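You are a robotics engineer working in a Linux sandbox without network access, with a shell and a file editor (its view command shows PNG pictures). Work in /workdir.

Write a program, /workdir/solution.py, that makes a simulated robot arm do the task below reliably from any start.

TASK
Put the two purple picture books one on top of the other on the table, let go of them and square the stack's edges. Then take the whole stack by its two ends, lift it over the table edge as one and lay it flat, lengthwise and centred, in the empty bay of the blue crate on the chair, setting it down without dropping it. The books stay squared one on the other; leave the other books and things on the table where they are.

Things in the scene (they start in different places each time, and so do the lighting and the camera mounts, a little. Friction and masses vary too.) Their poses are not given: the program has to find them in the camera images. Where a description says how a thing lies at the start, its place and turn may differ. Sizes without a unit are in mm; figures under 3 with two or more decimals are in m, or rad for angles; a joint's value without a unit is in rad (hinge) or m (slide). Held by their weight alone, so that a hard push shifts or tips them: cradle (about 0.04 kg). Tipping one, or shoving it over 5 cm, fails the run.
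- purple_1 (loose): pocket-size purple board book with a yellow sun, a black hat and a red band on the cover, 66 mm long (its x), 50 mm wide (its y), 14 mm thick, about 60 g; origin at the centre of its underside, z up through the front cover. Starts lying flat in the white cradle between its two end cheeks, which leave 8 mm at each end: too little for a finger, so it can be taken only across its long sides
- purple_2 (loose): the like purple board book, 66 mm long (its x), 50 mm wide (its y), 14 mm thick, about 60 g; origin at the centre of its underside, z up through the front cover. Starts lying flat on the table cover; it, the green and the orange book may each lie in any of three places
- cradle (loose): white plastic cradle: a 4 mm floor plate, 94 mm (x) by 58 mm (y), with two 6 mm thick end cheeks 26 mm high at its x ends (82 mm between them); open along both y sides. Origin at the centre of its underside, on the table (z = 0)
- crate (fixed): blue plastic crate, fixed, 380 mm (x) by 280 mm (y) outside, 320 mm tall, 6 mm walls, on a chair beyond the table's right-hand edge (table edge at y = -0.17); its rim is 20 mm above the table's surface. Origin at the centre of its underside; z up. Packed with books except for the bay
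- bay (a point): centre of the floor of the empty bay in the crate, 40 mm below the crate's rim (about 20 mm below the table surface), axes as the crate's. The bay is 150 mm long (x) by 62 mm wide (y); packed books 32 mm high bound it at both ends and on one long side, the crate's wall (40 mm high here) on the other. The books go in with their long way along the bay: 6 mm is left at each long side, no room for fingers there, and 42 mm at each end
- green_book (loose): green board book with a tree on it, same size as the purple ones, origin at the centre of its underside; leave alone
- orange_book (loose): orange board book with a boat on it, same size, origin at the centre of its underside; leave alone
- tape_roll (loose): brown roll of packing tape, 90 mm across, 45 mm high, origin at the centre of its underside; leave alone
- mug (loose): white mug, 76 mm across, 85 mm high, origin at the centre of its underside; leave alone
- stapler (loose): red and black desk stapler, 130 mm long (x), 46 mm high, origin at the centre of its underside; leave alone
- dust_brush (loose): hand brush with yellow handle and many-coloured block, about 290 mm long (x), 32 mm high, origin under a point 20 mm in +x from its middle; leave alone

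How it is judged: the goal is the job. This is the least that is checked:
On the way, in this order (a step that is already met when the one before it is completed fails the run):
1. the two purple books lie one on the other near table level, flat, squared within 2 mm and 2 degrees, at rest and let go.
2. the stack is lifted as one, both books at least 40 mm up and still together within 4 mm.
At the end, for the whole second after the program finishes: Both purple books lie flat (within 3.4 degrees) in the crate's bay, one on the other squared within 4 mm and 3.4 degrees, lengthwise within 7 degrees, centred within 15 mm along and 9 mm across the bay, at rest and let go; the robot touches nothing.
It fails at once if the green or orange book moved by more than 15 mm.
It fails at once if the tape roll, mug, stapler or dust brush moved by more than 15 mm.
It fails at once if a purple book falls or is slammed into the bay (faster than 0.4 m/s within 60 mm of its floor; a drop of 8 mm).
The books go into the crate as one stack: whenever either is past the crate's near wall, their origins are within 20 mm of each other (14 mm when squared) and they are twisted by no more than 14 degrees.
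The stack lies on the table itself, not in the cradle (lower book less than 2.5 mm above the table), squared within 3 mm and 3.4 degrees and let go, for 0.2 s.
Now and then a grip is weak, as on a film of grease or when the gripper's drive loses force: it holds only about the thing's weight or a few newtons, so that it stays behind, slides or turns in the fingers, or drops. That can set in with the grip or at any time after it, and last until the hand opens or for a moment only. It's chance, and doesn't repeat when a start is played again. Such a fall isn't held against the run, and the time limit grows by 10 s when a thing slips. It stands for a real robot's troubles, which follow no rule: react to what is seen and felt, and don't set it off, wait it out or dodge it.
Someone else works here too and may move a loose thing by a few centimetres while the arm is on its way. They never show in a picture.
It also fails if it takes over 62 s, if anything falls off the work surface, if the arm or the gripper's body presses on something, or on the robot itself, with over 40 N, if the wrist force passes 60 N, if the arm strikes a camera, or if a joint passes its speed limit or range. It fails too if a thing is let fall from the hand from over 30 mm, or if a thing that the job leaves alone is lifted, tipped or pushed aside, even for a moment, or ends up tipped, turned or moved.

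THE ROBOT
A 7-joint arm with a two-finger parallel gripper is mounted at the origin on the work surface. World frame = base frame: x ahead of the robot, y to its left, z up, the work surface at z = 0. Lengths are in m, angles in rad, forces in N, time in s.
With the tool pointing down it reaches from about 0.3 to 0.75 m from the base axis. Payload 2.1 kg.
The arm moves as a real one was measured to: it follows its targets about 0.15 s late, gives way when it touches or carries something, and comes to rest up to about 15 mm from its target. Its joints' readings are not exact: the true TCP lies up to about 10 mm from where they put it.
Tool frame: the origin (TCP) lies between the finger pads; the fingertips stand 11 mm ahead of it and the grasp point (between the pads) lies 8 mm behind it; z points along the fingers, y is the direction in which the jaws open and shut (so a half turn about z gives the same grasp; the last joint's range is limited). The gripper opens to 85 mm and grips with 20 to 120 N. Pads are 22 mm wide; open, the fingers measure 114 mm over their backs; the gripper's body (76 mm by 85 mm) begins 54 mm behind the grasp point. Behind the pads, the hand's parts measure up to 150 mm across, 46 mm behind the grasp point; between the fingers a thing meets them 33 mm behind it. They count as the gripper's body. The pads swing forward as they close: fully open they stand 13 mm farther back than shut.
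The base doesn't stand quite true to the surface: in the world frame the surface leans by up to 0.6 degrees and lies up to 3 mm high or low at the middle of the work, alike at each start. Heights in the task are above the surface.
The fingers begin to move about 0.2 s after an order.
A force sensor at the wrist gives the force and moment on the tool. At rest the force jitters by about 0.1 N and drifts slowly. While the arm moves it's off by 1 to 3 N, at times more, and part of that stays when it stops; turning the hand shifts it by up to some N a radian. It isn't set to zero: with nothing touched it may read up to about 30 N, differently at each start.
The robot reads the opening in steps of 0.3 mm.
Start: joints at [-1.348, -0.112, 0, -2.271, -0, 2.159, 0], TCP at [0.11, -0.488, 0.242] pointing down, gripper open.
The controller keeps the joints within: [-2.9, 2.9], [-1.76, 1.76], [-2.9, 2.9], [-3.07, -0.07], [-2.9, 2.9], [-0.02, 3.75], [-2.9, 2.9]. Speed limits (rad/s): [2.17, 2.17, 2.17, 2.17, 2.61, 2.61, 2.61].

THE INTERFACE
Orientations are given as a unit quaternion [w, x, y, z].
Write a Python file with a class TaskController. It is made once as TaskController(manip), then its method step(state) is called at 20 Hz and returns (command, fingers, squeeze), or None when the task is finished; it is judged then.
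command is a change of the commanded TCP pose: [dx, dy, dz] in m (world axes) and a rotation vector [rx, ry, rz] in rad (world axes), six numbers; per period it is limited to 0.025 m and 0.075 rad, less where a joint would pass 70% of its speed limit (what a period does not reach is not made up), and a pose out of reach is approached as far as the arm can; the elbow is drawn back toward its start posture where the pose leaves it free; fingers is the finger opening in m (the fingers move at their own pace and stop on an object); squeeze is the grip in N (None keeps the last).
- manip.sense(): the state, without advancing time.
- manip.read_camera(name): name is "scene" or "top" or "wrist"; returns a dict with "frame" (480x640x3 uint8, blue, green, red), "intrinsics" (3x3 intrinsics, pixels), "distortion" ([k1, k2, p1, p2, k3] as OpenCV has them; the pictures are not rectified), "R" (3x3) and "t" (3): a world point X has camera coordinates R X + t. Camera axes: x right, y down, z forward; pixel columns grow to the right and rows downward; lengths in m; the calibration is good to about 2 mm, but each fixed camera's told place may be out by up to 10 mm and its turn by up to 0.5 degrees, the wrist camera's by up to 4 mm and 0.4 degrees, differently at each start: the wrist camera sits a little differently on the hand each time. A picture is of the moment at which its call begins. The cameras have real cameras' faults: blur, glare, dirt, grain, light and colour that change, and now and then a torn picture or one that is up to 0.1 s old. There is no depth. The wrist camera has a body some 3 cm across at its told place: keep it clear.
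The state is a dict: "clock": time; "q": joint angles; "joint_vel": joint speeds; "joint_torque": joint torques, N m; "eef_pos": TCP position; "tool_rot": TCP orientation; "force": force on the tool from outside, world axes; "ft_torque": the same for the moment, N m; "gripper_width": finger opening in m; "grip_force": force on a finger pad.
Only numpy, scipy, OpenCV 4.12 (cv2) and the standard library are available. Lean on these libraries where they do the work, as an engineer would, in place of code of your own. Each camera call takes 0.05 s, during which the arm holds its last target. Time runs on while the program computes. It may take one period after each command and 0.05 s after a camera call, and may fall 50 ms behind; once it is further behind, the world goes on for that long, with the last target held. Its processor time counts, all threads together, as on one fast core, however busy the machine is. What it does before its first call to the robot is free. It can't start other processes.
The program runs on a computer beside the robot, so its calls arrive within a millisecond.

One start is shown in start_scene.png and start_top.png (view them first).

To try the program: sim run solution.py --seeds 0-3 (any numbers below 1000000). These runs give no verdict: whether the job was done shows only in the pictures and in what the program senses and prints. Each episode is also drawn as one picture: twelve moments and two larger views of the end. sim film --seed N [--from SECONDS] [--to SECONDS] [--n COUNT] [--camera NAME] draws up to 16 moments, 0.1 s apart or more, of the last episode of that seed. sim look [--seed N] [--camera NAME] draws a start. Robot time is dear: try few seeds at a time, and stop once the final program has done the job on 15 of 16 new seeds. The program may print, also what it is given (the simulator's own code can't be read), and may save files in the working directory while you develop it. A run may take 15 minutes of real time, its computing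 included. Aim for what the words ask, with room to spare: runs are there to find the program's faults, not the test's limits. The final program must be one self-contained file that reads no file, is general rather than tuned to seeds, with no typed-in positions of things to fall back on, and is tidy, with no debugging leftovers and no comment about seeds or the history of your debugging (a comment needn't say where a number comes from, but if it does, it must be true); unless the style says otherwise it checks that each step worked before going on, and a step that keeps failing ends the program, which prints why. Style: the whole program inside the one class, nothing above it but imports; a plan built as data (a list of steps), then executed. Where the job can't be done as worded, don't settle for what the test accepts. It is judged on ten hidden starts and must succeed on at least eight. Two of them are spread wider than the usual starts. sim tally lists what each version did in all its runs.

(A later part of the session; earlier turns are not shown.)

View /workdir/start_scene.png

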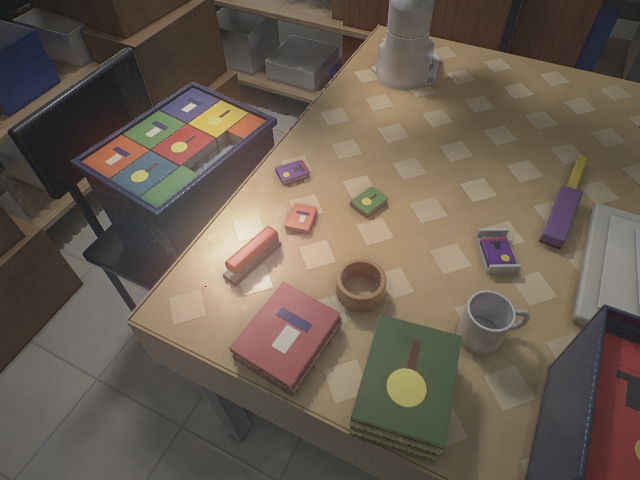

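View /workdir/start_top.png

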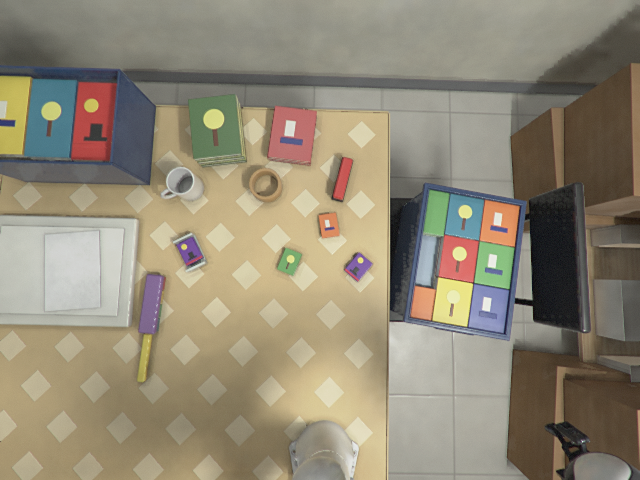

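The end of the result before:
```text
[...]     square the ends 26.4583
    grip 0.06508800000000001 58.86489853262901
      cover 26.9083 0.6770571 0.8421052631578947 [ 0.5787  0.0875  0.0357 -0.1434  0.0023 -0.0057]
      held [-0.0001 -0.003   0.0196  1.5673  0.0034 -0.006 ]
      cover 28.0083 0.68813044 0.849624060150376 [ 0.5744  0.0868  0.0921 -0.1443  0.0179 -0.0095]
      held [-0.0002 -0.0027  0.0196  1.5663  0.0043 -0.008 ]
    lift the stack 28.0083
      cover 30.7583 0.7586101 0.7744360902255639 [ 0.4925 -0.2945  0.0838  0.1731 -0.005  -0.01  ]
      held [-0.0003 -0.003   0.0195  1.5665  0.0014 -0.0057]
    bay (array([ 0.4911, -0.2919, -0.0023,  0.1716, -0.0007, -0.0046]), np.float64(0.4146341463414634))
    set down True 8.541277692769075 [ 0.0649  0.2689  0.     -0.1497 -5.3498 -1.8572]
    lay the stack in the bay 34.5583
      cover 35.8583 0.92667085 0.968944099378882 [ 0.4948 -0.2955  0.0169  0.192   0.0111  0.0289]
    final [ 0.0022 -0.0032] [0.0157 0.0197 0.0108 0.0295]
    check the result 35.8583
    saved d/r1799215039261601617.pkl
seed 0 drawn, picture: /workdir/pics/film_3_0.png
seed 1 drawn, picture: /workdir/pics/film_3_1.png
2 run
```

View /workdir/pics/film_3_1.png

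```bash
cd /workdir; cat > sheet.py <<'E'
import sys,pickle,cv2,numpy as np
I=[]
for f in sys.argv[2:]:
    L,P=pickle.load(open(f,'rb'))
    for n,st,c in P:
        if n=='wrist':
            im=c['frame'].copy(); cv2.putText(im,'%.2f'%st['clock'],(5,25),0,.8,(0,0,255),2); I.append(im)
I=eval('I'+sys.argv[1])
k=3 if len(I)<=9 else 4
while len(I)%k: I.append(I[0]*0)
m=np.vstack([np.hstack(I[i:i+k]) for i in range(0,len(I),k)])
if k==4: m=cv2.resize(m,None,fx=.78,fy=.78,interpolation=cv2.INTER_AREA)
cv2.imwrite('m.png',m)
E
python3 sheet.py '[:]' d/r*.pkl
python3 -c "
import pickle,numpy as np,glob
np.set_printoptions(precision=1,suppress=True,linewidth=200)
L,P=pickle.load(open(sorted(glob.glob('d/r*'))[-1],'rb'))
for st,p,g,sag,o in L:
  if 6.2<st['clock']<10 or 13.4<st['clock']<15 or 30.5<st['clock']<34.2: print('%.2f'%st['clock'],'%.1f'%(p[2]*1000),(p-g)*1000,sag*1000,st['force'],'%.1f %.1f'%(st['gripper_width']*1000,st['grip_force']))
"
```

View /workdir/m.png

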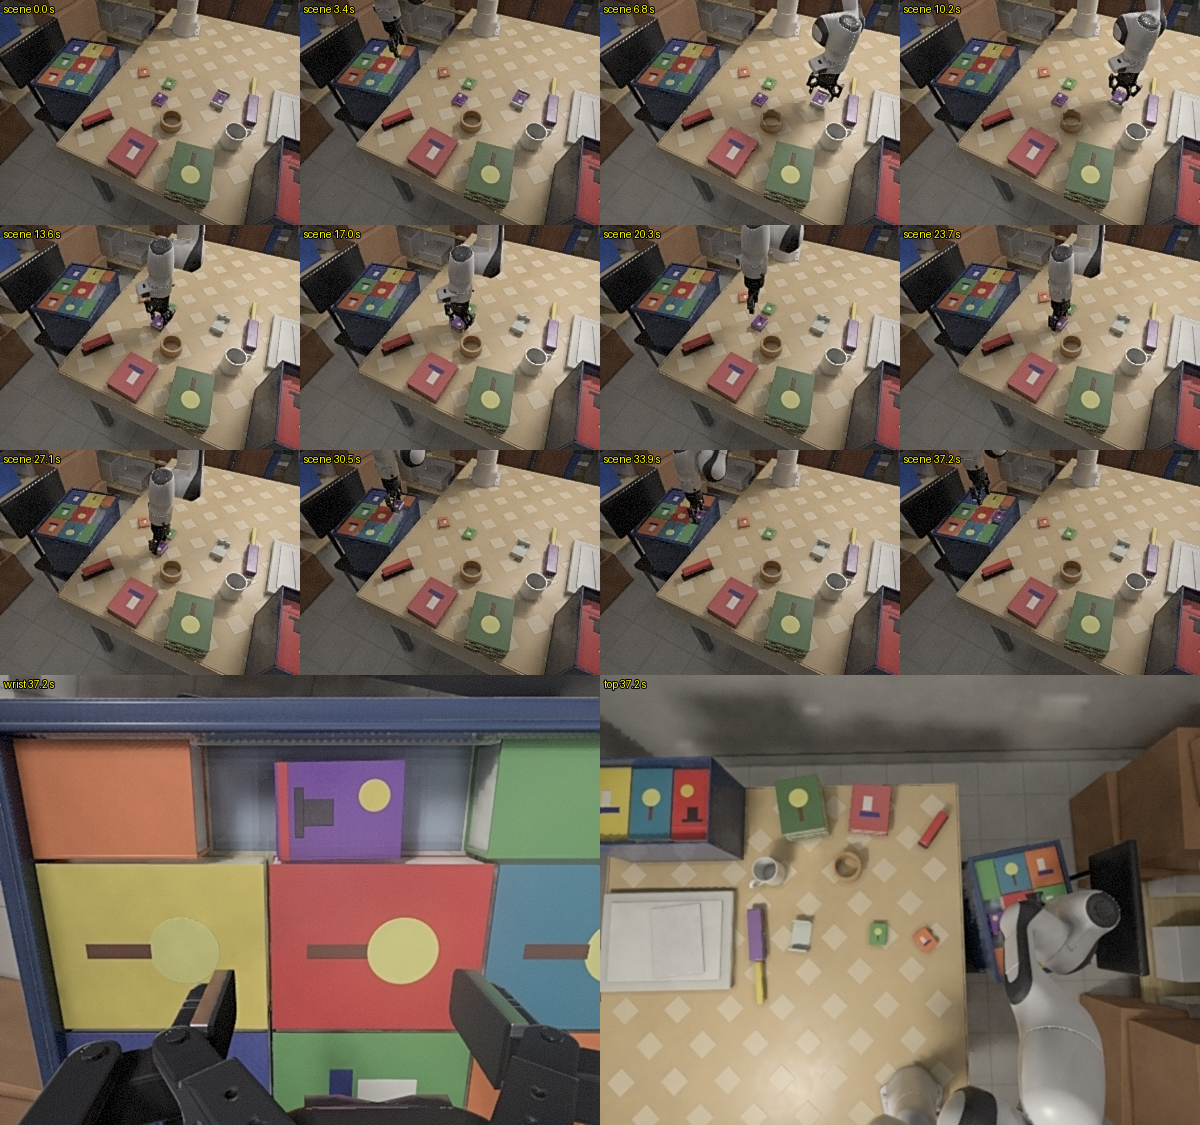

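```text
6.21 66.3 [  3.1  -1.9  28.3  45.9  26.3 -31.5] [  2.6   1.8  -1.9  14.1   9.2 -13.3] [ 1.9 -7.9 -3.9] 78.0 0.0
6.26 56.4 [  1.1  -3.1  19.9  43.9  29.9 -30.8] [  2.8   2.   -1.8  12.9   8.  -12.1] [ 2.6 -7.7 -3.9] 78.0 0.0
6.31 47.1 [ -0.8  -4.   10.7  40.   32.1 -29.3] [  3.    2.4  -1.7  11.1   6.1 -10.4] [ 2.2 -8.8 -6.5] 78.0 0.0
6.36 39.4 [ -2.1  -4.5   3.   36.3  32.8 -27.6] [ 3.3  2.9 -1.2  8.2  3.  -7.8] [ 1.6 -8.2 -6.8] 78.0 0.0
6.41 34.1 [ -2.4  -4.6  -2.4  33.2  31.7 -25.9] [ 3.8  3.7 -0.1  3.4 -1.9 -3.9] [ 2.2 -8.1 -5.8] 78.0 0.0
6.46 31.5 [ -1.9  -4.1  -5.   31.   28.8 -24.3] [ 4.2  4.5  1.2 -2.4 -7.3  0.7] [ 2.3 -8.5 -6.7] 78.0 0.0
6.51 31.1 [ -0.9  -3.5  -5.3  29.   24.  -22.7] [  4.1   4.9   2.1  -7.  -10.7   4.2] [ 2.3 -9.4 -5.2] 78.0 0.0
6.56 31.8 [  0.6  -2.2  -4.7  26.5  17.9 -19.5] [  3.8   5.    2.6 -10.4 -12.2   6.4] [ 2.1 -8.1 -4.6] 78.0 0.0
6.61 32.5 [  1.7  -0.7  -4.   22.9  12.6 -15.7] [  3.3   4.9   3.  -13.  -12.8   8. ] [ 2.1 -8.3 -5.4] 78.0 0.0
6.66 33.3 [  2.7   0.7  -3.1  18.9   8.3 -12.2] [  2.7   4.5   3.3 -15.  -13.2   9.1] [ 2.  -8.8 -4.9] 78.0 0.0
6.71 34.1 [ 3.4  1.6 -2.3 15.1  5.4 -9.5] [  2.1   4.1   3.5 -16.7 -13.5  10. ] [ 1.5 -9.4 -3.8] 78.0 0.0
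6.76 34.8 [ 3.7  2.3 -1.7 11.7  3.7 -7.5] [  1.5   3.6   3.7 -18.  -13.9  10.9] [ 2.5 -8.4 -4.4] 78.0 0.0
6.81 35.2 [ 3.7  2.5 -1.2  8.7  2.9 -6.2] [  0.9   3.2   3.8 -18.9 -14.3  11.7] [ 2.4 -8.1 -5.2] 78.0 0.0
6.86 35.5 [ 3.5  2.3 -0.1  5.4  2.5 -5.2] [  0.4   2.9   3.9 -19.2 -14.7  12.4] [ 2.5 -7.8 -4.8] 78.0 0.0
6.96 35.5 [ 2.6  1.3  2.4 -0.4  2.  -4. ] [  0.2   2.8   4.  -18.4 -15.   12.8] [ 1.7 -8.1 -4.6] 78.0 0.0
7.01 35.6 [ 2.3  0.8  5.8 -2.6  1.7 -3.7] [  0.    2.8   4.1 -17.7 -15.1  13.3] [ 2.2 -8.7 -4.8] 78.0 0.0
7.06 35.4 [ 2.   0.3  9.6 -4.5  1.3 -3.4] [ -0.1   2.8   4.1 -17.  -15.3  13.7] [ 2.5 -8.6 -4.7] 78.0 0.0
7.11 34.9 [ 1.6  0.  12.9 -6.   0.8 -3. ] [ -0.1   2.9   3.9 -16.4 -15.3  14. ] [ 2.2 -7.9 -3.9] 78.0 0.0
7.16 33.7 [ 1.  -0.5 15.2 -7.1  0.4 -3. ] [ -0.1   2.9   3.7 -15.8 -15.3  14.3] [ 2.1 -7.6 -4.4] 78.0 0.0
7.21 32.1 [-0.1 -1.4 16.  -7.6 -0.  -3.4] [  0.    3.1   3.4 -15.3 -15.3  14.6] [ 2.  -8.5 -5. ] 78.0 0.0
7.26 30.2 [-1.4 -2.3 14.9 -7.6 -0.5 -3.9] [  0.3   3.3   2.9 -14.7 -15.2  15. ] [ 2.1 -9.1 -4.7] 78.0 0.0
7.31 27.8 [-2.7 -3.  13.6 -7.3 -1.1 -4.2] [  0.6   3.7   2.3 -14.  -15.   15.4] [ 1.6 -9.3 -4.4] 78.0 0.0
7.36 25.3 [-3.7 -3.5 12.1 -7.1 -1.6 -4.2] [  1.2   4.1   1.5 -13.3 -14.8  15.9] [ 0.9 -8.8 -4.2] 78.0 0.0
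7.41 22.8 [-4.2 -3.6 10.6 -7.3 -2.1 -3.9] [  1.8   4.6   0.8 -12.3 -14.5  16.4] [ 1.7 -9.4 -4.7] 78.0 0.0
7.46 20.5 [-4.3 -3.4  9.3 -7.9 -2.6 -3.1] [  2.4   5.1   0.1 -11.1 -14.1  16.8] [ 2.5 -8.6 -4.1] 78.0 0.0
7.51 18.6 [-4.3 -3.3  8.4 -8.8 -3.3 -2.3] [  3.    5.5  -0.4  -9.8 -13.5  17. ] [ 2.1 -9.1 -4.4] 78.0 0.0
7.56 16.8 [-4.2 -3.2  7.6 -9.8 -3.9 -1.4] [  3.6   5.9  -0.8  -8.4 -12.9  17.1] [ 1.9 -8.8 -5. ] 78.0 0.0
7.61 15.3 [ -4.1  -3.1   7.1 -10.9  -4.4  -0.7] [  4.1   6.3  -1.1  -6.8 -12.3  17.1] [ 2.  -8.6 -5.2] 78.0 0.0
7.66 14.0 [ -3.8  -2.9   6.8 -12.   -4.8  -0.2] [  4.6   6.7  -1.4  -5.  -11.6  17. ] [ 1.7 -9.2 -4.4] 78.0 0.0
7.71 12.8 [ -3.5  -2.7   6.6 -13.   -4.9   0.1] [  5.    7.1  -1.7  -3.  -10.9  17. ] [ 2.4 -8.7 -4.5] 78.0 0.0
7.76 11.7 [ -3.   -2.3   6.5 -13.7  -4.9   0.3] [  5.4   7.3  -2.1  -1.  -10.2  16.9] [ 2.4 -9.4 -4. ] 78.0 0.0
7.81 10.6 [ -2.4  -1.9   6.4 -13.7  -4.6   0.4] [ 5.6  7.5 -2.4  0.9 -9.6 16.8] [ 2.  -8.3 -4.1] 78.0 0.0
7.86 9.4 [ -2.   -1.5   6.2 -12.8  -4.1   0.4] [ 5.8  7.7 -2.7  2.7 -9.1 16.8] [ 2.  -8.4 -4.8] 78.0 0.0
7.91 8.2 [ -1.5  -1.1   6.  -11.6  -3.4   0.5] [ 6.   7.8 -3.   4.1 -8.7 16.7] [ 2.2 -8.7 -4.2] 78.0 0.0
7.96 6.9 [ -1.1  -0.8   5.7 -10.2  -2.6   0.5] [ 6.1  7.9 -3.2  5.4 -8.4 16.6] [ 2.7 -8.1 -4.3] 78.0 0.0
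8.01 5.5 [-0.8 -0.5  5.3 -8.6 -1.8  0.4] [ 6.2  7.9 -3.3  6.3 -8.3 16.6] [ 1.9 -8.2 -4.2] 78.0 0.0
8.06 4.7 [-0.5 -0.1 -1.5 -7.  -1.5  1. ] [ 6.2  7.9 -3.5  7.1 -8.1 16.4] [ -2.6 -12.1   0.6] 78.0 2.3
8.11 4.7 [ 0.1  0.2 -5.2 -5.3 -2.2  1.8] [ 6.1  7.8 -4.1  7.7 -7.7 15.9] [ 0.7 -8.8  0.8] 78.0 2.7
8.16 4.7 [ 0.3  0.4 -9.6 -4.8 -2.3  2.1] [ 6.   7.7 -4.4  8.3 -7.3 15.6] [ -1.4 -10.6   5.4] 78.0 5.2
8.21 4.9 [  0.5   0.6 -13.1  -4.1  -2.5   2.5] [ 5.9  7.6 -4.4  8.7 -7.  15.2] [ 2.2 -8.1 -4.9] 78.0 0.0
8.26 5.4 [  1.2   1.1 -14.2  -2.9  -3.4   3.6] [ 5.8  7.5 -4.1  8.9 -6.6 14.9] [ 1.7 -8.9 -4.9] 78.0 0.0
8.31 6.4 [  2.4   2.1 -13.2  -1.9  -5.3   5.8] [ 5.5  7.3 -3.7  9.  -6.1 14.3] [ 1.4 -8.2 -4.5] 78.0 0.0
8.36 7.7 [  4.    3.4 -11.9  -1.2  -7.7   8.6] [ 4.9  6.8 -2.8  9.  -5.  13.1] [ 1.8 -8.5 -5. ] 78.0 0.0
8.41 9.3 [  5.5   4.5 -10.3  -0.6 -10.3  11.4] [ 4.   6.  -1.7  9.  -3.4 11.3] [ 3.1 -8.5 -4.3] 78.0 0.0
8.46 10.6 [  6.5   5.2  -8.9  -0.3 -12.2  13.3] [ 2.9  5.1 -0.4  9.  -1.3  9. ] [ 2.7 -8.3 -4.8] 78.0 0.0
8.51 11.7 [  7.    5.6  -7.9   0.1 -13.6  14.5] [1.8 4.2 0.7 9.  1.  6.5] [ 2.5 -8.5 -4.6] 78.0 0.0
8.56 12.6 [  7.4   5.9  -6.9   0.4 -14.8  15.3] [0.7 3.4 1.6 8.9 3.3 4.3] [ 2.1 -8.4 -4.8] 78.0 0.0
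8.61 13.4 [  7.7   6.   -6.2   0.6 -15.6  15.6] [-0.4  2.6  2.3  8.8  5.5  2.2] [ 2.3 -8.1 -4.9] 78.0 0.0
8.66 14.1 [  7.5   5.8  -5.5   0.7 -15.1  14.7] [-1.3  1.8  2.9  8.7  7.4  0.4] [ 2.  -8.4 -5. ] 78.0 0.0
8.71 14.8 [  7.1   5.4  -4.8   0.8 -13.6  13. ] [-2.2  1.1  3.5  8.6  9.1 -1.2] [ 2.4 -8.7 -5. ] 78.0 0.0
8.76 15.4 [  6.3   4.8  -4.1   0.7 -11.7  10.9] [-3.   0.5  4.   8.5 10.5 -2.4] [ 2.8 -8.5 -4.9] 78.0 0.0
8.81 16.1 [ 5.4  4.1 -3.5  0.7 -9.7  8.7] [-3.7  0.   4.4  8.4 11.6 -3.4] [ 2.7 -8.6 -4.8] 78.0 0.0
8.86 16.8 [ 4.4  3.4 -2.8  0.6 -7.8  6.7] [-4.2 -0.4  4.7  8.3 12.5 -4.1] [ 2.2 -9.  -4.5] 78.0 0.0
8.91 17.4 [ 3.6  2.7 -2.1  0.5 -6.2  4.9] [-4.6 -0.6  4.9  8.2 13.1 -4.5] [ 1.6 -8.7 -5.3] 78.0 0.0
8.96 18.0 [ 2.7  2.  -1.5  0.4 -4.8  3.4] [-4.9 -0.8  5.1  8.2 13.6 -4.8] [ 1.9 -8.5 -4.8] 78.0 0.0
9.01 18.6 [ 1.9  1.4 -1.   0.3 -3.7  2.2] [-5.  -1.   5.1  8.2 14.  -4.9] [ 1.9 -8.6 -5.2] 78.0 0.0
9.06 19.0 [ 1.3  0.9 -0.6  0.2 -2.8  1.2] [-5.1 -1.   5.1  8.1 14.3 -5. ] [ 2.7 -8.8 -5. ] 78.0 0.0
9.11 19.3 [ 0.8  0.5 -0.3  0.2 -2.2  0.5] [-5.2 -1.   5.1  8.1 14.6 -4.9] [ 2.3 -8.9 -4.7] 78.0 0.0
9.16 19.5 [ 0.4  0.2 -0.   0.1 -1.6  0.1] [-5.2 -1.   5.1  8.1 14.8 -4.9] [ 2.3 -8.6 -4.4] 78.0 0.0
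9.21 19.6 [ 0.2 -0.1  0.1 -0.  -1.3 -0.2] [-5.2 -1.   5.1  8.1 14.9 -4.8] [ 2.3 -8.6 -4.3] 78.0 0.0
9.26 19.6 [ 0.  -0.2  0.1 -0.1 -1.  -0.3] [-5.2 -0.9  5.1  8.2 15.  -4.8] [ 2.4 -8.4 -4.5] 78.0 0.0
9.31 19.6 [-0.1 -0.3  0.  -0.1 -0.8 -0.3] [-5.1 -0.9  5.1  8.2 15.1 -4.7] [ 2.3 -8.4 -4.8] 78.0 0.0
9.36 19.5 [-0.2 -0.2 -0.1 -0.1 -0.6 -0.4] [-5.1 -0.8  5.1  8.2 15.2 -4.6] [ 2.3 -8.5 -4.8] 78.0 0.0
9.41 19.5 [-0.2 -0.3 -0.1 -0.1 -0.4 -0.4] [-5.1 -0.8  5.1  8.2 15.2 -4.6] [ 2.3 -8.3 -4.6] 78.0 0.0
9.46 19.4 [-0.2 -0.3 -0.1 -0.1 -0.3 -0.4] [-5.  -0.7  5.1  8.2 15.2 -4.5] [ 2.4 -8.4 -5. ] 72.3 0.0
9.51 19.4 [-0.2 -0.3 -0.1 -0.1 -0.2 -0.4] [-5.  -0.7  5.2  8.2 15.2 -4.5] [ 2.3 -8.5 -4.8] 65.4 0.0
9.56 19.4 [-0.3 -0.2 -0.2 -0.  -0.1 -0.3] [-5.  -0.7  5.2  8.2 15.2 -4.4] [ 2.5 -8.4 -4.6] 58.2 0.0
9.61 19.4 [-0.3 -0.2 -0.1 -0.   0.  -0.3] [-4.9 -0.6  5.2  8.2 15.2 -4.4] [ 2.4 -7.9 -4.4] 50.7 0.0
9.66 21.0 [ 0.1  0.1  1.4  0.1 -1.3  0.3] [-5.  -0.7  4.8  8.2 15.6 -4.5] [ 2.6 -8.7 -4.5] 48.4 54.4
9.71 21.8 [ 0.1  0.1  2.2  0.  -1.3  0.2] [-5.  -0.7  4.2  8.2 15.9 -4.6] [ 2.5 -8.3 -4.6] 48.4 54.4
9.76 21.7 [-0.1 -0.1  2.1 -0.  -0.8 -0.2] [-5.  -0.7  3.9  8.2 16.  -4.5] [ 2.6 -8.3 -5.2] 48.4 54.4
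9.81 21.2 [-0.6 -0.6 -0.  -0.   0.2 -1. ] [-4.8 -0.5  3.7  8.2 15.8 -4.2] [ 2.7 -8.8 -5. ] 48.4 54.4
9.91 20.3 [-1.7 -1.5 -5.6 -0.   2.2 -2.6] [-4.3 -0.1  3.8  8.2 15.  -3.5] [ 2.1 -8.6 -5.8] 48.4 54.4
9.96 20.1 [ -1.9  -1.7 -12.8  -0.    2.6  -3. ] [-4.   0.2  3.9  8.2 14.5 -2.9] [ 1.9 -8.7 -5.8] 48.4 54.4
13.41 36.1 [ 2.3  1.  -3.7 -0.7 18.7  2. ] [  2.7   3.9   4.7   9.6 -14.6  23.2] [ 2.4 -9.  -6. ] 48.4 54.4
13.46 37.3 [ 3.8  1.  -2.5 -0.8 12.8  2.8] [  1.8   3.8   4.8   9.7 -15.3  22.6] [ 2.6 -9.1 -5.1] 48.4 54.4
13.51 38.3 [ 4.5  0.9 -1.4 -1.   8.6  3.5] [  1.    3.7   4.9   9.9 -15.9  21.9] [ 2.5 -8.5 -5.1] 48.4 54.4
13.56 39.0 [ 4.4  0.8 -0.7 -1.1  6.1  4. ] [  0.4   3.5   4.9  10.1 -16.5  21.3] [ 2.6 -8.7 -4.9] 48.4 54.4
13.61 39.4 [ 3.8  0.8 -0.3 -1.1  4.7  4.2] [ -0.1   3.4   4.8  10.3 -17.1  20.6] [ 2.6 -9.  -5.4] 48.4 54.4
13.66 39.6 [ 2.8  0.8 -0.1 -0.9  4.   4.5] [ -0.3   3.3   4.8  10.4 -17.7  19.8] [ 2.8 -8.7 -5.4] 48.4 54.4
13.71 39.6 [ 1.8  0.9 -0.1 -0.7  3.5  4.8] [ -0.4   3.2   4.9  10.5 -18.2  19.1] [ 2.1 -8.6 -5.8] 48.4 54.4
13.76 39.6 [ 0.9  0.9 -0.2 -0.5  2.9  5. ] [ -0.4   3.    4.9  10.5 -18.6  18.2] [ 2.4 -8.5 -5.3] 48.4 54.4
13.81 39.5 [ 0.2  0.9 -0.3 -0.4  2.4  5.1] [ -0.3   2.9   5.   10.6 -18.8  17.4] [ 2.5 -8.8 -5.9] 48.4 54.4
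13.86 39.5 [-0.2  0.9 -0.3 -0.4  1.7  5.3] [ -0.2   2.7   5.   10.6 -19.   16.5] [ 2.4 -8.3 -6. ] 48.4 54.4
13.91 39.5 [-0.4  0.8  0.8 -0.4  1.   5.3] [ -0.1   2.6   5.   10.7 -19.   15.7] [ 2.4 -8.6 -5.7] 48.4 54.4
13.96 39.6 [-0.5  0.8  1.9 -0.4  0.4  5.4] [  0.    2.5   5.   10.8 -19.   14.8] [ 2.1 -8.3 -5.7] 48.4 54.4
14.01 39.7 [-0.5  0.8  3.  -0.4 -0.   5.5] [  0.1   2.4   4.9  10.8 -18.9  14. ] [ 2.4 -8.6 -5.6] 48.4 54.4
14.06 39.7 [-0.4  0.8  4.  -0.5 -0.3  5.5] [  0.1   2.2   4.8  10.9 -18.8  13.1] [ 2.5 -8.5 -5.6] 48.4 54.4
14.11 39.5 [-0.6  0.8  4.8 -0.5 -0.4  5.5] [  0.2   2.1   4.6  11.  -18.7  12.3] [ 2.5 -8.6 -5.3] 48.4 54.4
14.16 39.2 [-1.   0.7  5.4 -0.5 -0.2  5.5] [  0.4   2.    4.3  11.1 -18.7  11.5] [ 2.6 -8.3 -5. ] 48.4 54.4
14.21 38.7 [-1.4  0.6  6.  -0.5  0.   5.4] [  0.7   2.    3.9  11.1 -18.8  10.8] [ 2.4 -8.6 -5. ] 48.4 54.4
14.26 38.2 [-1.9  0.5  6.5 -0.5  0.2  5.3] [  1.1   1.9   3.5  11.2 -18.8  10. ] [ 2.2 -8.9 -5. ] 48.4 54.4
14.31 37.7 [-2.4  0.4  7.  -0.6  0.2  5.2] [  1.5   1.8   3.   11.3 -18.9   9.3] [ 2.3 -8.6 -5.5] 48.4 54.4
14.36 37.2 [-2.9  0.4  7.5 -0.6  0.3  5.2] [  1.9   1.8   2.4  11.4 -18.9   8.5] [ 2.  -8.6 -5.3] 48.4 54.4
14.41 36.8 [-3.3  0.3  8.  -0.6  0.1  5.2] [  2.4   1.8   1.8  11.5 -18.9   7.8] [ 2.1 -8.3 -5.5] 48.4 54.4
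14.46 36.3 [-3.6  0.2  8.6 -0.6 -0.   5.1] [  3.    1.8   1.1  11.5 -18.9   7.1] [ 2.  -8.  -5.6] 48.4 54.4
14.51 35.6 [-3.7  0.1  8.9 -0.7 -0.2  5.1] [  3.5   1.8   0.4  11.7 -18.9   6.5] [ 2.  -8.1 -5.7] 48.4 54.4
14.56 34.7 [-3.7  0.1  8.9 -0.7 -0.5  5. ] [  4.    1.8  -0.3  11.7 -18.7   5.8] [ 2.2 -8.  -5.5] 48.4 54.4
14.61 33.3 [-3.7  0.   8.6 -0.7 -0.7  4.9] [  4.5   1.8  -0.8  11.8 -18.6   5.2] [ 2.6 -8.2 -5.1] 48.4 54.4
14.66 31.6 [-3.8 -0.   7.9 -0.7 -0.9  4.7] [  5.    1.8  -1.3  11.9 -18.5   4.5] [ 2.7 -8.6 -5.2] 48.4 54.4
14.71 31.2 [-3.1  0.   8.5 -0.4 -2.8  4.7] [  5.4   1.8  -1.9  12.  -17.9   3.9] [ 3.5 -8.  -4.2] 48.4 54.4
14.76 31.1 [-2.8  0.1  0.  -0.3 -3.9  4.8] [  5.4   1.8  -1.9  12.  -17.9   3.9] [ 1.8 -8.5  0.1] 48.4 55.0
14.81 31.1 [-2.8  0.1 -0.  -0.4 -4.1  4.8] [  5.4   1.8  -1.9  12.  -17.9   3.9] [ 1.3 -8.9  1.4] 48.4 55.2
14.86 31.2 [-2.6  0.1  0.1 -0.3 -4.5  4.8] [  5.4   1.8  -1.9  12.  -17.9   3.9] [ 1.4 -8.8 -0.1] 48.4 54.9
14.91 31.4 [-2.2  0.1  0.3 -0.2 -5.1  4.9] [  5.4   1.8  -1.9  12.  -17.9   3.9] [ 2.4 -8.6 -5.2] 48.4 54.4
14.96 31.5 [-2.1  0.2  0.4 -0.2 -5.3  4.9] [  5.4   1.8  -1.9  12.  -17.9   3.9] [ 2.3 -8.5 -5.5] 48.4 54.4
30.51 64.5 [ 2.5  0.8 -0.1  4.2 -8.5 -9. ] [ 4.7  0.3  0.   7.8 -5.6 24. ] [  2.1 -10.3  -6.2] 65.1 58.9
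30.56 64.4 [ 2.1 -0.4 -0.2  3.1 -8.7 -8.7] [ 4.5  0.6  0.1  7.6 -4.3 25.3] [  2.  -10.3  -6. ] 65.1 58.9
30.61 64.3 [ 1.5 -1.5 -0.3  2.  -8.6 -8.2] [ 4.3  1.1  0.1  7.5 -2.9 26.5] [  1.8 -10.4  -5.6] 65.1 58.9
30.66 64.2 [ 1.1 -2.2 -0.3  1.1 -8.1 -7.2] [ 4.2  1.5  0.2  7.4 -1.7 27.4] [  1.4 -10.6  -6.1] 65.1 58.9
30.71 64.3 [ 0.8 -2.2 -0.3  0.5 -7.3 -5.8] [ 4.2  1.9  0.2  7.5 -0.7 28.1] [  1.2 -10.6  -5.9] 65.1 58.9
30.76 64.3 [ 0.7 -1.9  1.2  0.5 -6.4 -4.3] [ 4.1  2.1  0.3  7.4  0.1 28.5] [  1.2 -10.5  -6.3] 65.1 58.9
30.91 64.4 [ 1.1  0.1  5.1  3.1 -4.3 -0.5] [ 3.8  1.8  0.3  6.5  0.4 28. ] [  2.1 -10.3  -6.1] 65.1 58.9
30.96 64.4 [ 1.2  0.5 10.3  3.7 -4.   0. ] [ 3.6  1.6  0.3  5.8  0.9 27.8] [  2.1 -10.4  -6.2] 65.1 58.9
31.01 64.1 [ 1.1  0.8 15.8  3.9 -3.6  0.5] [ 3.4  1.4  0.1  5.4  1.2 27.6] [  1.9 -10.5  -5.7] 65.1 58.9
31.06 63.2 [ 0.6  0.9 20.1  3.8 -2.2  1.5] [ 3.4  1.4 -0.2  5.1  1.3 27.5] [  1.9 -10.3  -5.3] 65.1 58.9
31.11 60.9 [-0.5  1.3 21.6  3.4  1.2  3.6] [ 3.5  1.3 -0.4  4.9  1.1 27.2] [  2.5 -10.5  -5.6] 65.1 58.9
31.16 57.0 [-2.2  2.1 19.2  2.9  7.1  7. ] [ 3.6  1.1 -0.7  4.8  0.5 26.7] [  1.3 -10.7  -5.8] 65.1 58.9
31.21 51.9 [-4.4  3.  14.1  2.4 14.7 11.4] [ 4.   0.9 -0.9  4.6 -0.8 25.7] [ 1.4 -9.5 -5.9] 65.1 58.9
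31.26 46.2 [-6.2  3.8  8.5  2.1 21.7 15.4] [ 4.7  0.5 -1.   4.4 -3.3 24. ] [ 1.5 -9.6 -6. ] 65.1 58.9
31.31 41.1 [-6.9  4.1  3.4  2.  25.6 17.4] [ 5.8 -0.1 -0.9  4.2 -7.3 21.3] [ 1.5 -9.6 -7.2] 65.1 58.9
31.36 37.3 [-6.6  4.  -0.4  2.  26.7 18. ] [  7.   -0.8  -0.4   3.8 -12.2  18. ] [  1.3 -10.1  -6.3] 65.1 58.9
31.41 35.2 [-5.6  3.4 -2.6  2.1 25.7 17.3] [  7.8  -1.3   0.3   3.4 -16.4  15.2] [  1.4 -10.5  -6.5] 65.1 58.9
31.46 34.6 [-4.   2.6 -3.2  2.4 22.8 15.8] [  8.1  -1.6   0.9   3.1 -19.4  13.1] [  1.5 -10.3  -6.6] 65.1 58.9
31.51 35.2 [-2.3  1.7 -2.6  2.5 18.5 13.6] [  8.1  -1.7   1.2   2.7 -21.3  11.5] [  1.4 -10.1  -6.3] 65.1 58.9
31.56 36.2 [-0.5  0.8 -1.6  2.6 13.8 11.1] [  7.9  -1.6   1.2   2.3 -22.4  10.4] [  2.2 -10.2  -5.5] 65.1 58.9
31.61 37.0 [ 0.9  0.  -0.8  2.6  9.8  9. ] [  7.4  -1.5   1.2   1.9 -23.2   9.4] [  2.2 -10.7  -6.4] 65.1 58.9
31.66 37.4 [ 1.8 -0.5 -0.4  2.5  6.9  7.5] [  7.   -1.3   1.1   1.5 -23.8   8.4] [  2.3 -10.8  -6.2] 65.1 58.9
31.71 37.5 [ 2.2 -0.8 -0.2  2.3  5.1  6.7] [  6.6  -1.2   1.1   1.1 -24.4   7.4] [  1.5 -10.3  -6.4] 65.1 58.9
31.76 37.6 [ 2.5 -0.9 -0.1  2.2  4.1  6.4] [  6.2  -1.    1.2   0.8 -24.9   6.5] [  1.7 -10.2  -6.1] 65.1 58.9
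31.81 37.7 [ 2.6 -1.1 -0.1  2.1  3.4  6.2] [  5.8  -0.8   1.2   0.5 -25.3   5.5] [  1.4 -10.3  -6.3] 65.1 58.9
31.86 37.7 [ 2.7 -1.1 -0.1  1.9  2.8  6.1] [  5.3  -0.6   1.2   0.3 -25.7   4.6] [  1.4 -10.5  -6. ] 65.1 58.9
31.91 37.6 [ 2.8 -1.1 -0.2  1.9  2.2  6. ] [  4.9  -0.5   1.2  -0.  -25.9   3.7] [  1.7 -10.2  -6. ] 65.1 58.9
31.96 37.4 [ 2.7 -1.1 -0.4  1.8  1.6  5.8] [  4.5  -0.3   1.3  -0.3 -26.1   2.8] [  1.5 -10.1  -6.1] 65.1 58.9
32.01 37.0 [ 2.5 -0.9 -0.7  1.8  1.1  5.6] [  4.1  -0.2   1.5  -0.6 -26.2   2. ] [  1.3 -10.5  -6.1] 65.1 58.9
32.06 36.6 [ 2.2 -0.8 -1.1  1.8  0.7  5.4] [  3.8  -0.1   1.7  -0.9 -26.2   1.2] [  1.7 -10.4  -6.2] 65.1 58.9
32.11 36.3 [ 2.  -0.6 -1.5  1.8  0.3  5.2] [  3.5  -0.    2.   -1.1 -26.2   0.4] [  1.6 -10.3  -6.3] 65.1 58.9
32.16 35.9 [ 1.8 -0.4 -1.8  1.9 -0.2  4.9] [  3.3  -0.    2.4  -1.5 -26.1  -0.4] [  1.5 -10.4  -6.3] 65.1 58.9
32.21 35.7 [ 1.7 -0.3 -2.1  1.9 -0.7  4.7] [  3.    0.    2.8  -1.7 -25.9  -1. ] [  1.4 -10.4  -6.1] 65.1 58.9
32.26 35.5 [ 1.7 -0.3 -2.2  1.9 -1.1  4.5] [  2.8   0.1   3.1  -2.  -25.6  -1.7] [  1.3 -10.3  -6.2] 65.1 58.9
32.31 35.4 [ 1.7 -0.3 -2.3  1.9 -1.5  4.2] [  2.5   0.1   3.5  -2.3 -25.4  -2.3] [  1.6 -10.3  -6.1] 65.1 58.9
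32.36 35.4 [ 1.7 -0.3 -2.3  1.8 -1.8  4. ] [  2.2   0.2   3.9  -2.6 -25.   -2.9] [  1.4 -10.3  -5.9] 65.1 58.9
32.41 35.4 [ 1.8 -0.4 -2.   1.8 -2.   3.9] [  2.    0.2   4.2  -2.9 -24.7  -3.5] [  1.6 -10.1  -6. ] 65.1 58.9
32.46 35.4 [ 1.8 -0.4 -1.3  1.8 -2.2  3.8] [  1.7   0.3   4.6  -3.2 -24.3  -4.1] [  1.5 -10.2  -6. ] 65.1 58.9
32.51 35.5 [ 1.8 -0.4 -0.   1.7 -2.3  3.8] [  1.4   0.4   4.9  -3.4 -23.9  -4.7] [  1.7 -10.4  -5.9] 65.1 58.9
32.56 35.6 [ 1.8 -0.4  1.6  1.8 -2.4  3.8] [  1.1   0.4   5.2  -3.7 -23.5  -5.3] [  1.7 -10.4  -6. ] 65.1 58.9
32.61 35.5 [ 1.6 -0.3  3.5  1.8 -2.3  3.9] [  0.9   0.5   5.3  -4.  -23.2  -5.9] [  1.7 -10.5  -5.9] 65.1 58.9
32.66 35.3 [ 1.3 -0.2  5.5  1.7 -2.2  3.9] [  0.7   0.5   5.4  -4.2 -22.9  -6.5] [  1.8 -10.5  -5.8] 65.1 58.9
32.71 34.9 [ 0.9  0.1  7.5  1.7 -2.   4. ] [  0.7   0.4   5.3  -4.5 -22.6  -7. ] [  1.5 -10.6  -5.8] 65.1 58.9
32.76 34.2 [ 0.3  0.5  9.4  1.7 -1.8  4.1] [  0.7   0.3   5.1  -4.7 -22.4  -7.5] [  1.2 -10.3  -5.3] 65.1 58.9
32.81 33.3 [-0.5  1.  11.3  1.7 -1.7  4.2] [  0.9   0.1   4.8  -4.9 -22.3  -8. ] [  2.  -10.1  -5.7] 65.1 58.9
32.86 32.3 [-1.4  1.5 13.1  1.7 -1.7  4.2] [  1.1  -0.1   4.4  -5.1 -22.1  -8.5] [  1.6 -10.2  -5.4] 65.1 58.9
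32.91 31.2 [-2.3  2.1 14.8  1.6 -1.7  4.1] [  1.4  -0.3   3.9  -5.2 -21.9  -8.9] [ 1.8 -9.9 -5. ] 65.1 58.9
32.96 29.9 [-3.2  2.6 16.4  1.6 -1.9  3.9] [  1.8  -0.6   3.3  -5.4 -21.7  -9.3] [  1.4 -10.   -5.5] 65.1 58.9
33.01 28.1 [-3.8  2.9 17.4  1.7 -2.2  3.6] [  2.2  -1.    2.6  -5.5 -21.5  -9.6] [ 0.4 -9.6 -4.7] 65.1 58.9
33.06 25.7 [-4.2  3.1 17.6  1.7 -2.3  3.3] [  2.6  -1.3   2.   -5.7 -21.2  -9.9] [  0.8 -10.5  -5.4] 65.1 58.9
33.11 22.8 [-4.3  3.2 17.1  1.7 -2.4  2.9] [  3.1  -1.6   1.4  -5.9 -21.  -10.2] [  1.1 -10.5  -5.8] 65.1 58.9
33.16 19.3 [-4.5  3.2 15.8  1.8 -2.6  2.3] [  3.5  -1.9   0.9  -6.1 -20.7 -10.3] [ 1.3 -9.8 -5.1] 65.1 58.9
33.21 15.4 [-4.9  3.3 13.9  1.9 -2.5  1.8] [  4.   -2.2   0.5  -6.2 -20.5 -10.5] [  1.6 -10.9  -6. ] 65.1 58.9
33.26 11.6 [-5.2  3.4 11.7  1.9 -2.5  1.3] [  4.6  -2.6   0.2  -6.4 -20.2 -10.6] [  2.6 -10.5  -4.9] 65.1 58.9
33.31 8.1 [-5.3  3.4  9.3  1.9 -2.5  0.8] [  5.2  -3.    0.   -6.7 -19.9 -10.6] [  1.9 -11.1  -6. ] 65.1 58.9
33.36 5.1 [-5.   3.2  7.1  1.6 -2.6  0.3] [  5.8  -3.4  -0.   -6.9 -19.6 -10.6] [  1.2 -10.3  -6.5] 65.1 58.9
33.41 2.6 [-4.5  3.   4.9  1.5 -2.8 -0.1] [  6.4  -3.8  -0.1  -7.  -19.2 -10.6] [  1.2 -10.1  -7. ] 65.1 58.9
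33.46 0.8 [-3.7  2.5  4.1  1.2 -3.2 -0.5] [  6.9  -4.1  -0.1  -7.2 -18.7 -10.5] [  1.8 -10.   -6.5] 65.1 58.9
33.51 -0.4 [-2.8  2.   3.9  0.9 -3.5 -0.7] [  7.1  -4.3  -0.1  -7.3 -18.1 -10.3] [  1.2 -10.5  -6.1] 65.1 58.9
33.56 -1.1 [-1.8  1.4  4.2  0.5 -3.9 -1. ] [  7.2  -4.4  -0.3  -7.3 -17.4 -10.1] [ 1.1 -9.6 -6.6] 65.1 58.9
33.61 -1.5 [-0.8  0.8  4.8  0.2 -4.7 -1.4] [  7.2  -4.4  -0.5  -7.3 -16.6  -9.8] [  1.5 -10.4  -5.9] 65.1 58.9
33.66 -1.7 [ 0.1  0.3  0.  -0.1 -5.3 -1.9] [  7.2  -4.4  -0.5  -7.3 -16.6  -9.8] [ 1.3 -9.4 -2.5] 65.1 59.4
33.71 -1.7 [ 0.7 -0.2  0.  -0.4 -6.  -2.6] [  7.2  -4.4  -0.5  -7.3 -16.6  -9.8] [ 1.9 -9.6 -4.1] 65.1 59.1
33.76 -1.6 [ 1.2 -0.6  0.1 -0.7 -6.4 -3. ] [  7.2  -4.4  -0.5  -7.3 -16.6  -9.8] [  1.4 -10.1  -4.4] 65.1 59.2
33.81 -1.4 [ 1.5 -0.8  0.3 -0.7 -7.  -3.5] [  7.2  -4.4  -0.5  -7.3 -16.6  -9.8] [  1.8 -10.2  -6.1] 65.1 58.9
33.86 -1.2 [ 1.8 -1.   0.5 -0.7 -7.4 -3.8] [  7.2  -4.4  -0.5  -7.3 -16.6  -9.8] [  1.7 -10.1  -6. ] 65.1 58.9
33.91 -1.1 [ 2.  -1.   0.6 -0.6 -7.8 -3.9] [  7.2  -4.4  -0.5  -7.3 -16.6  -9.8] [  1.2 -10.4  -4.4] 70.8 0.0
33.96 -0.8 [ 2.3 -1.2  0.9 -0.7 -8.4 -4.2] [  7.2  -4.4  -0.5  -7.3 -16.6  -9.8] [  1.7 -10.6  -4.7] 77.5 0.0
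34.01 -0.6 [ 2.7 -1.4 -0.6 -0.6 -9.  -4.5] [  6.4  -4.   -0.8  -7.1 -13.9  -8.5] [  1.8 -10.7  -4.7] 80.1 0.0
34.06 -0.5 [ 2.8 -1.5 -4.9 -0.7 -9.3 -4.7] [  5.8  -3.7  -1.1  -7.  -12.   -7.5] [  1.8 -10.4  -4.5] 80.1 0.0
34.11 -0.5 [  2.9  -1.5 -11.6  -0.6  -9.4  -4.7] [  5.4  -3.5  -1.2  -6.9 -10.6  -6.8] [  1.6 -10.3  -4.8] 80.1 0.0
34.16 -0.4 [  2.9  -1.6 -19.7  -0.6  -9.5  -4.9] [ 5.1 -3.3 -1.1 -6.8 -9.7 -6.3] [  1.4 -10.3  -5. ] 80.1 0.0
```

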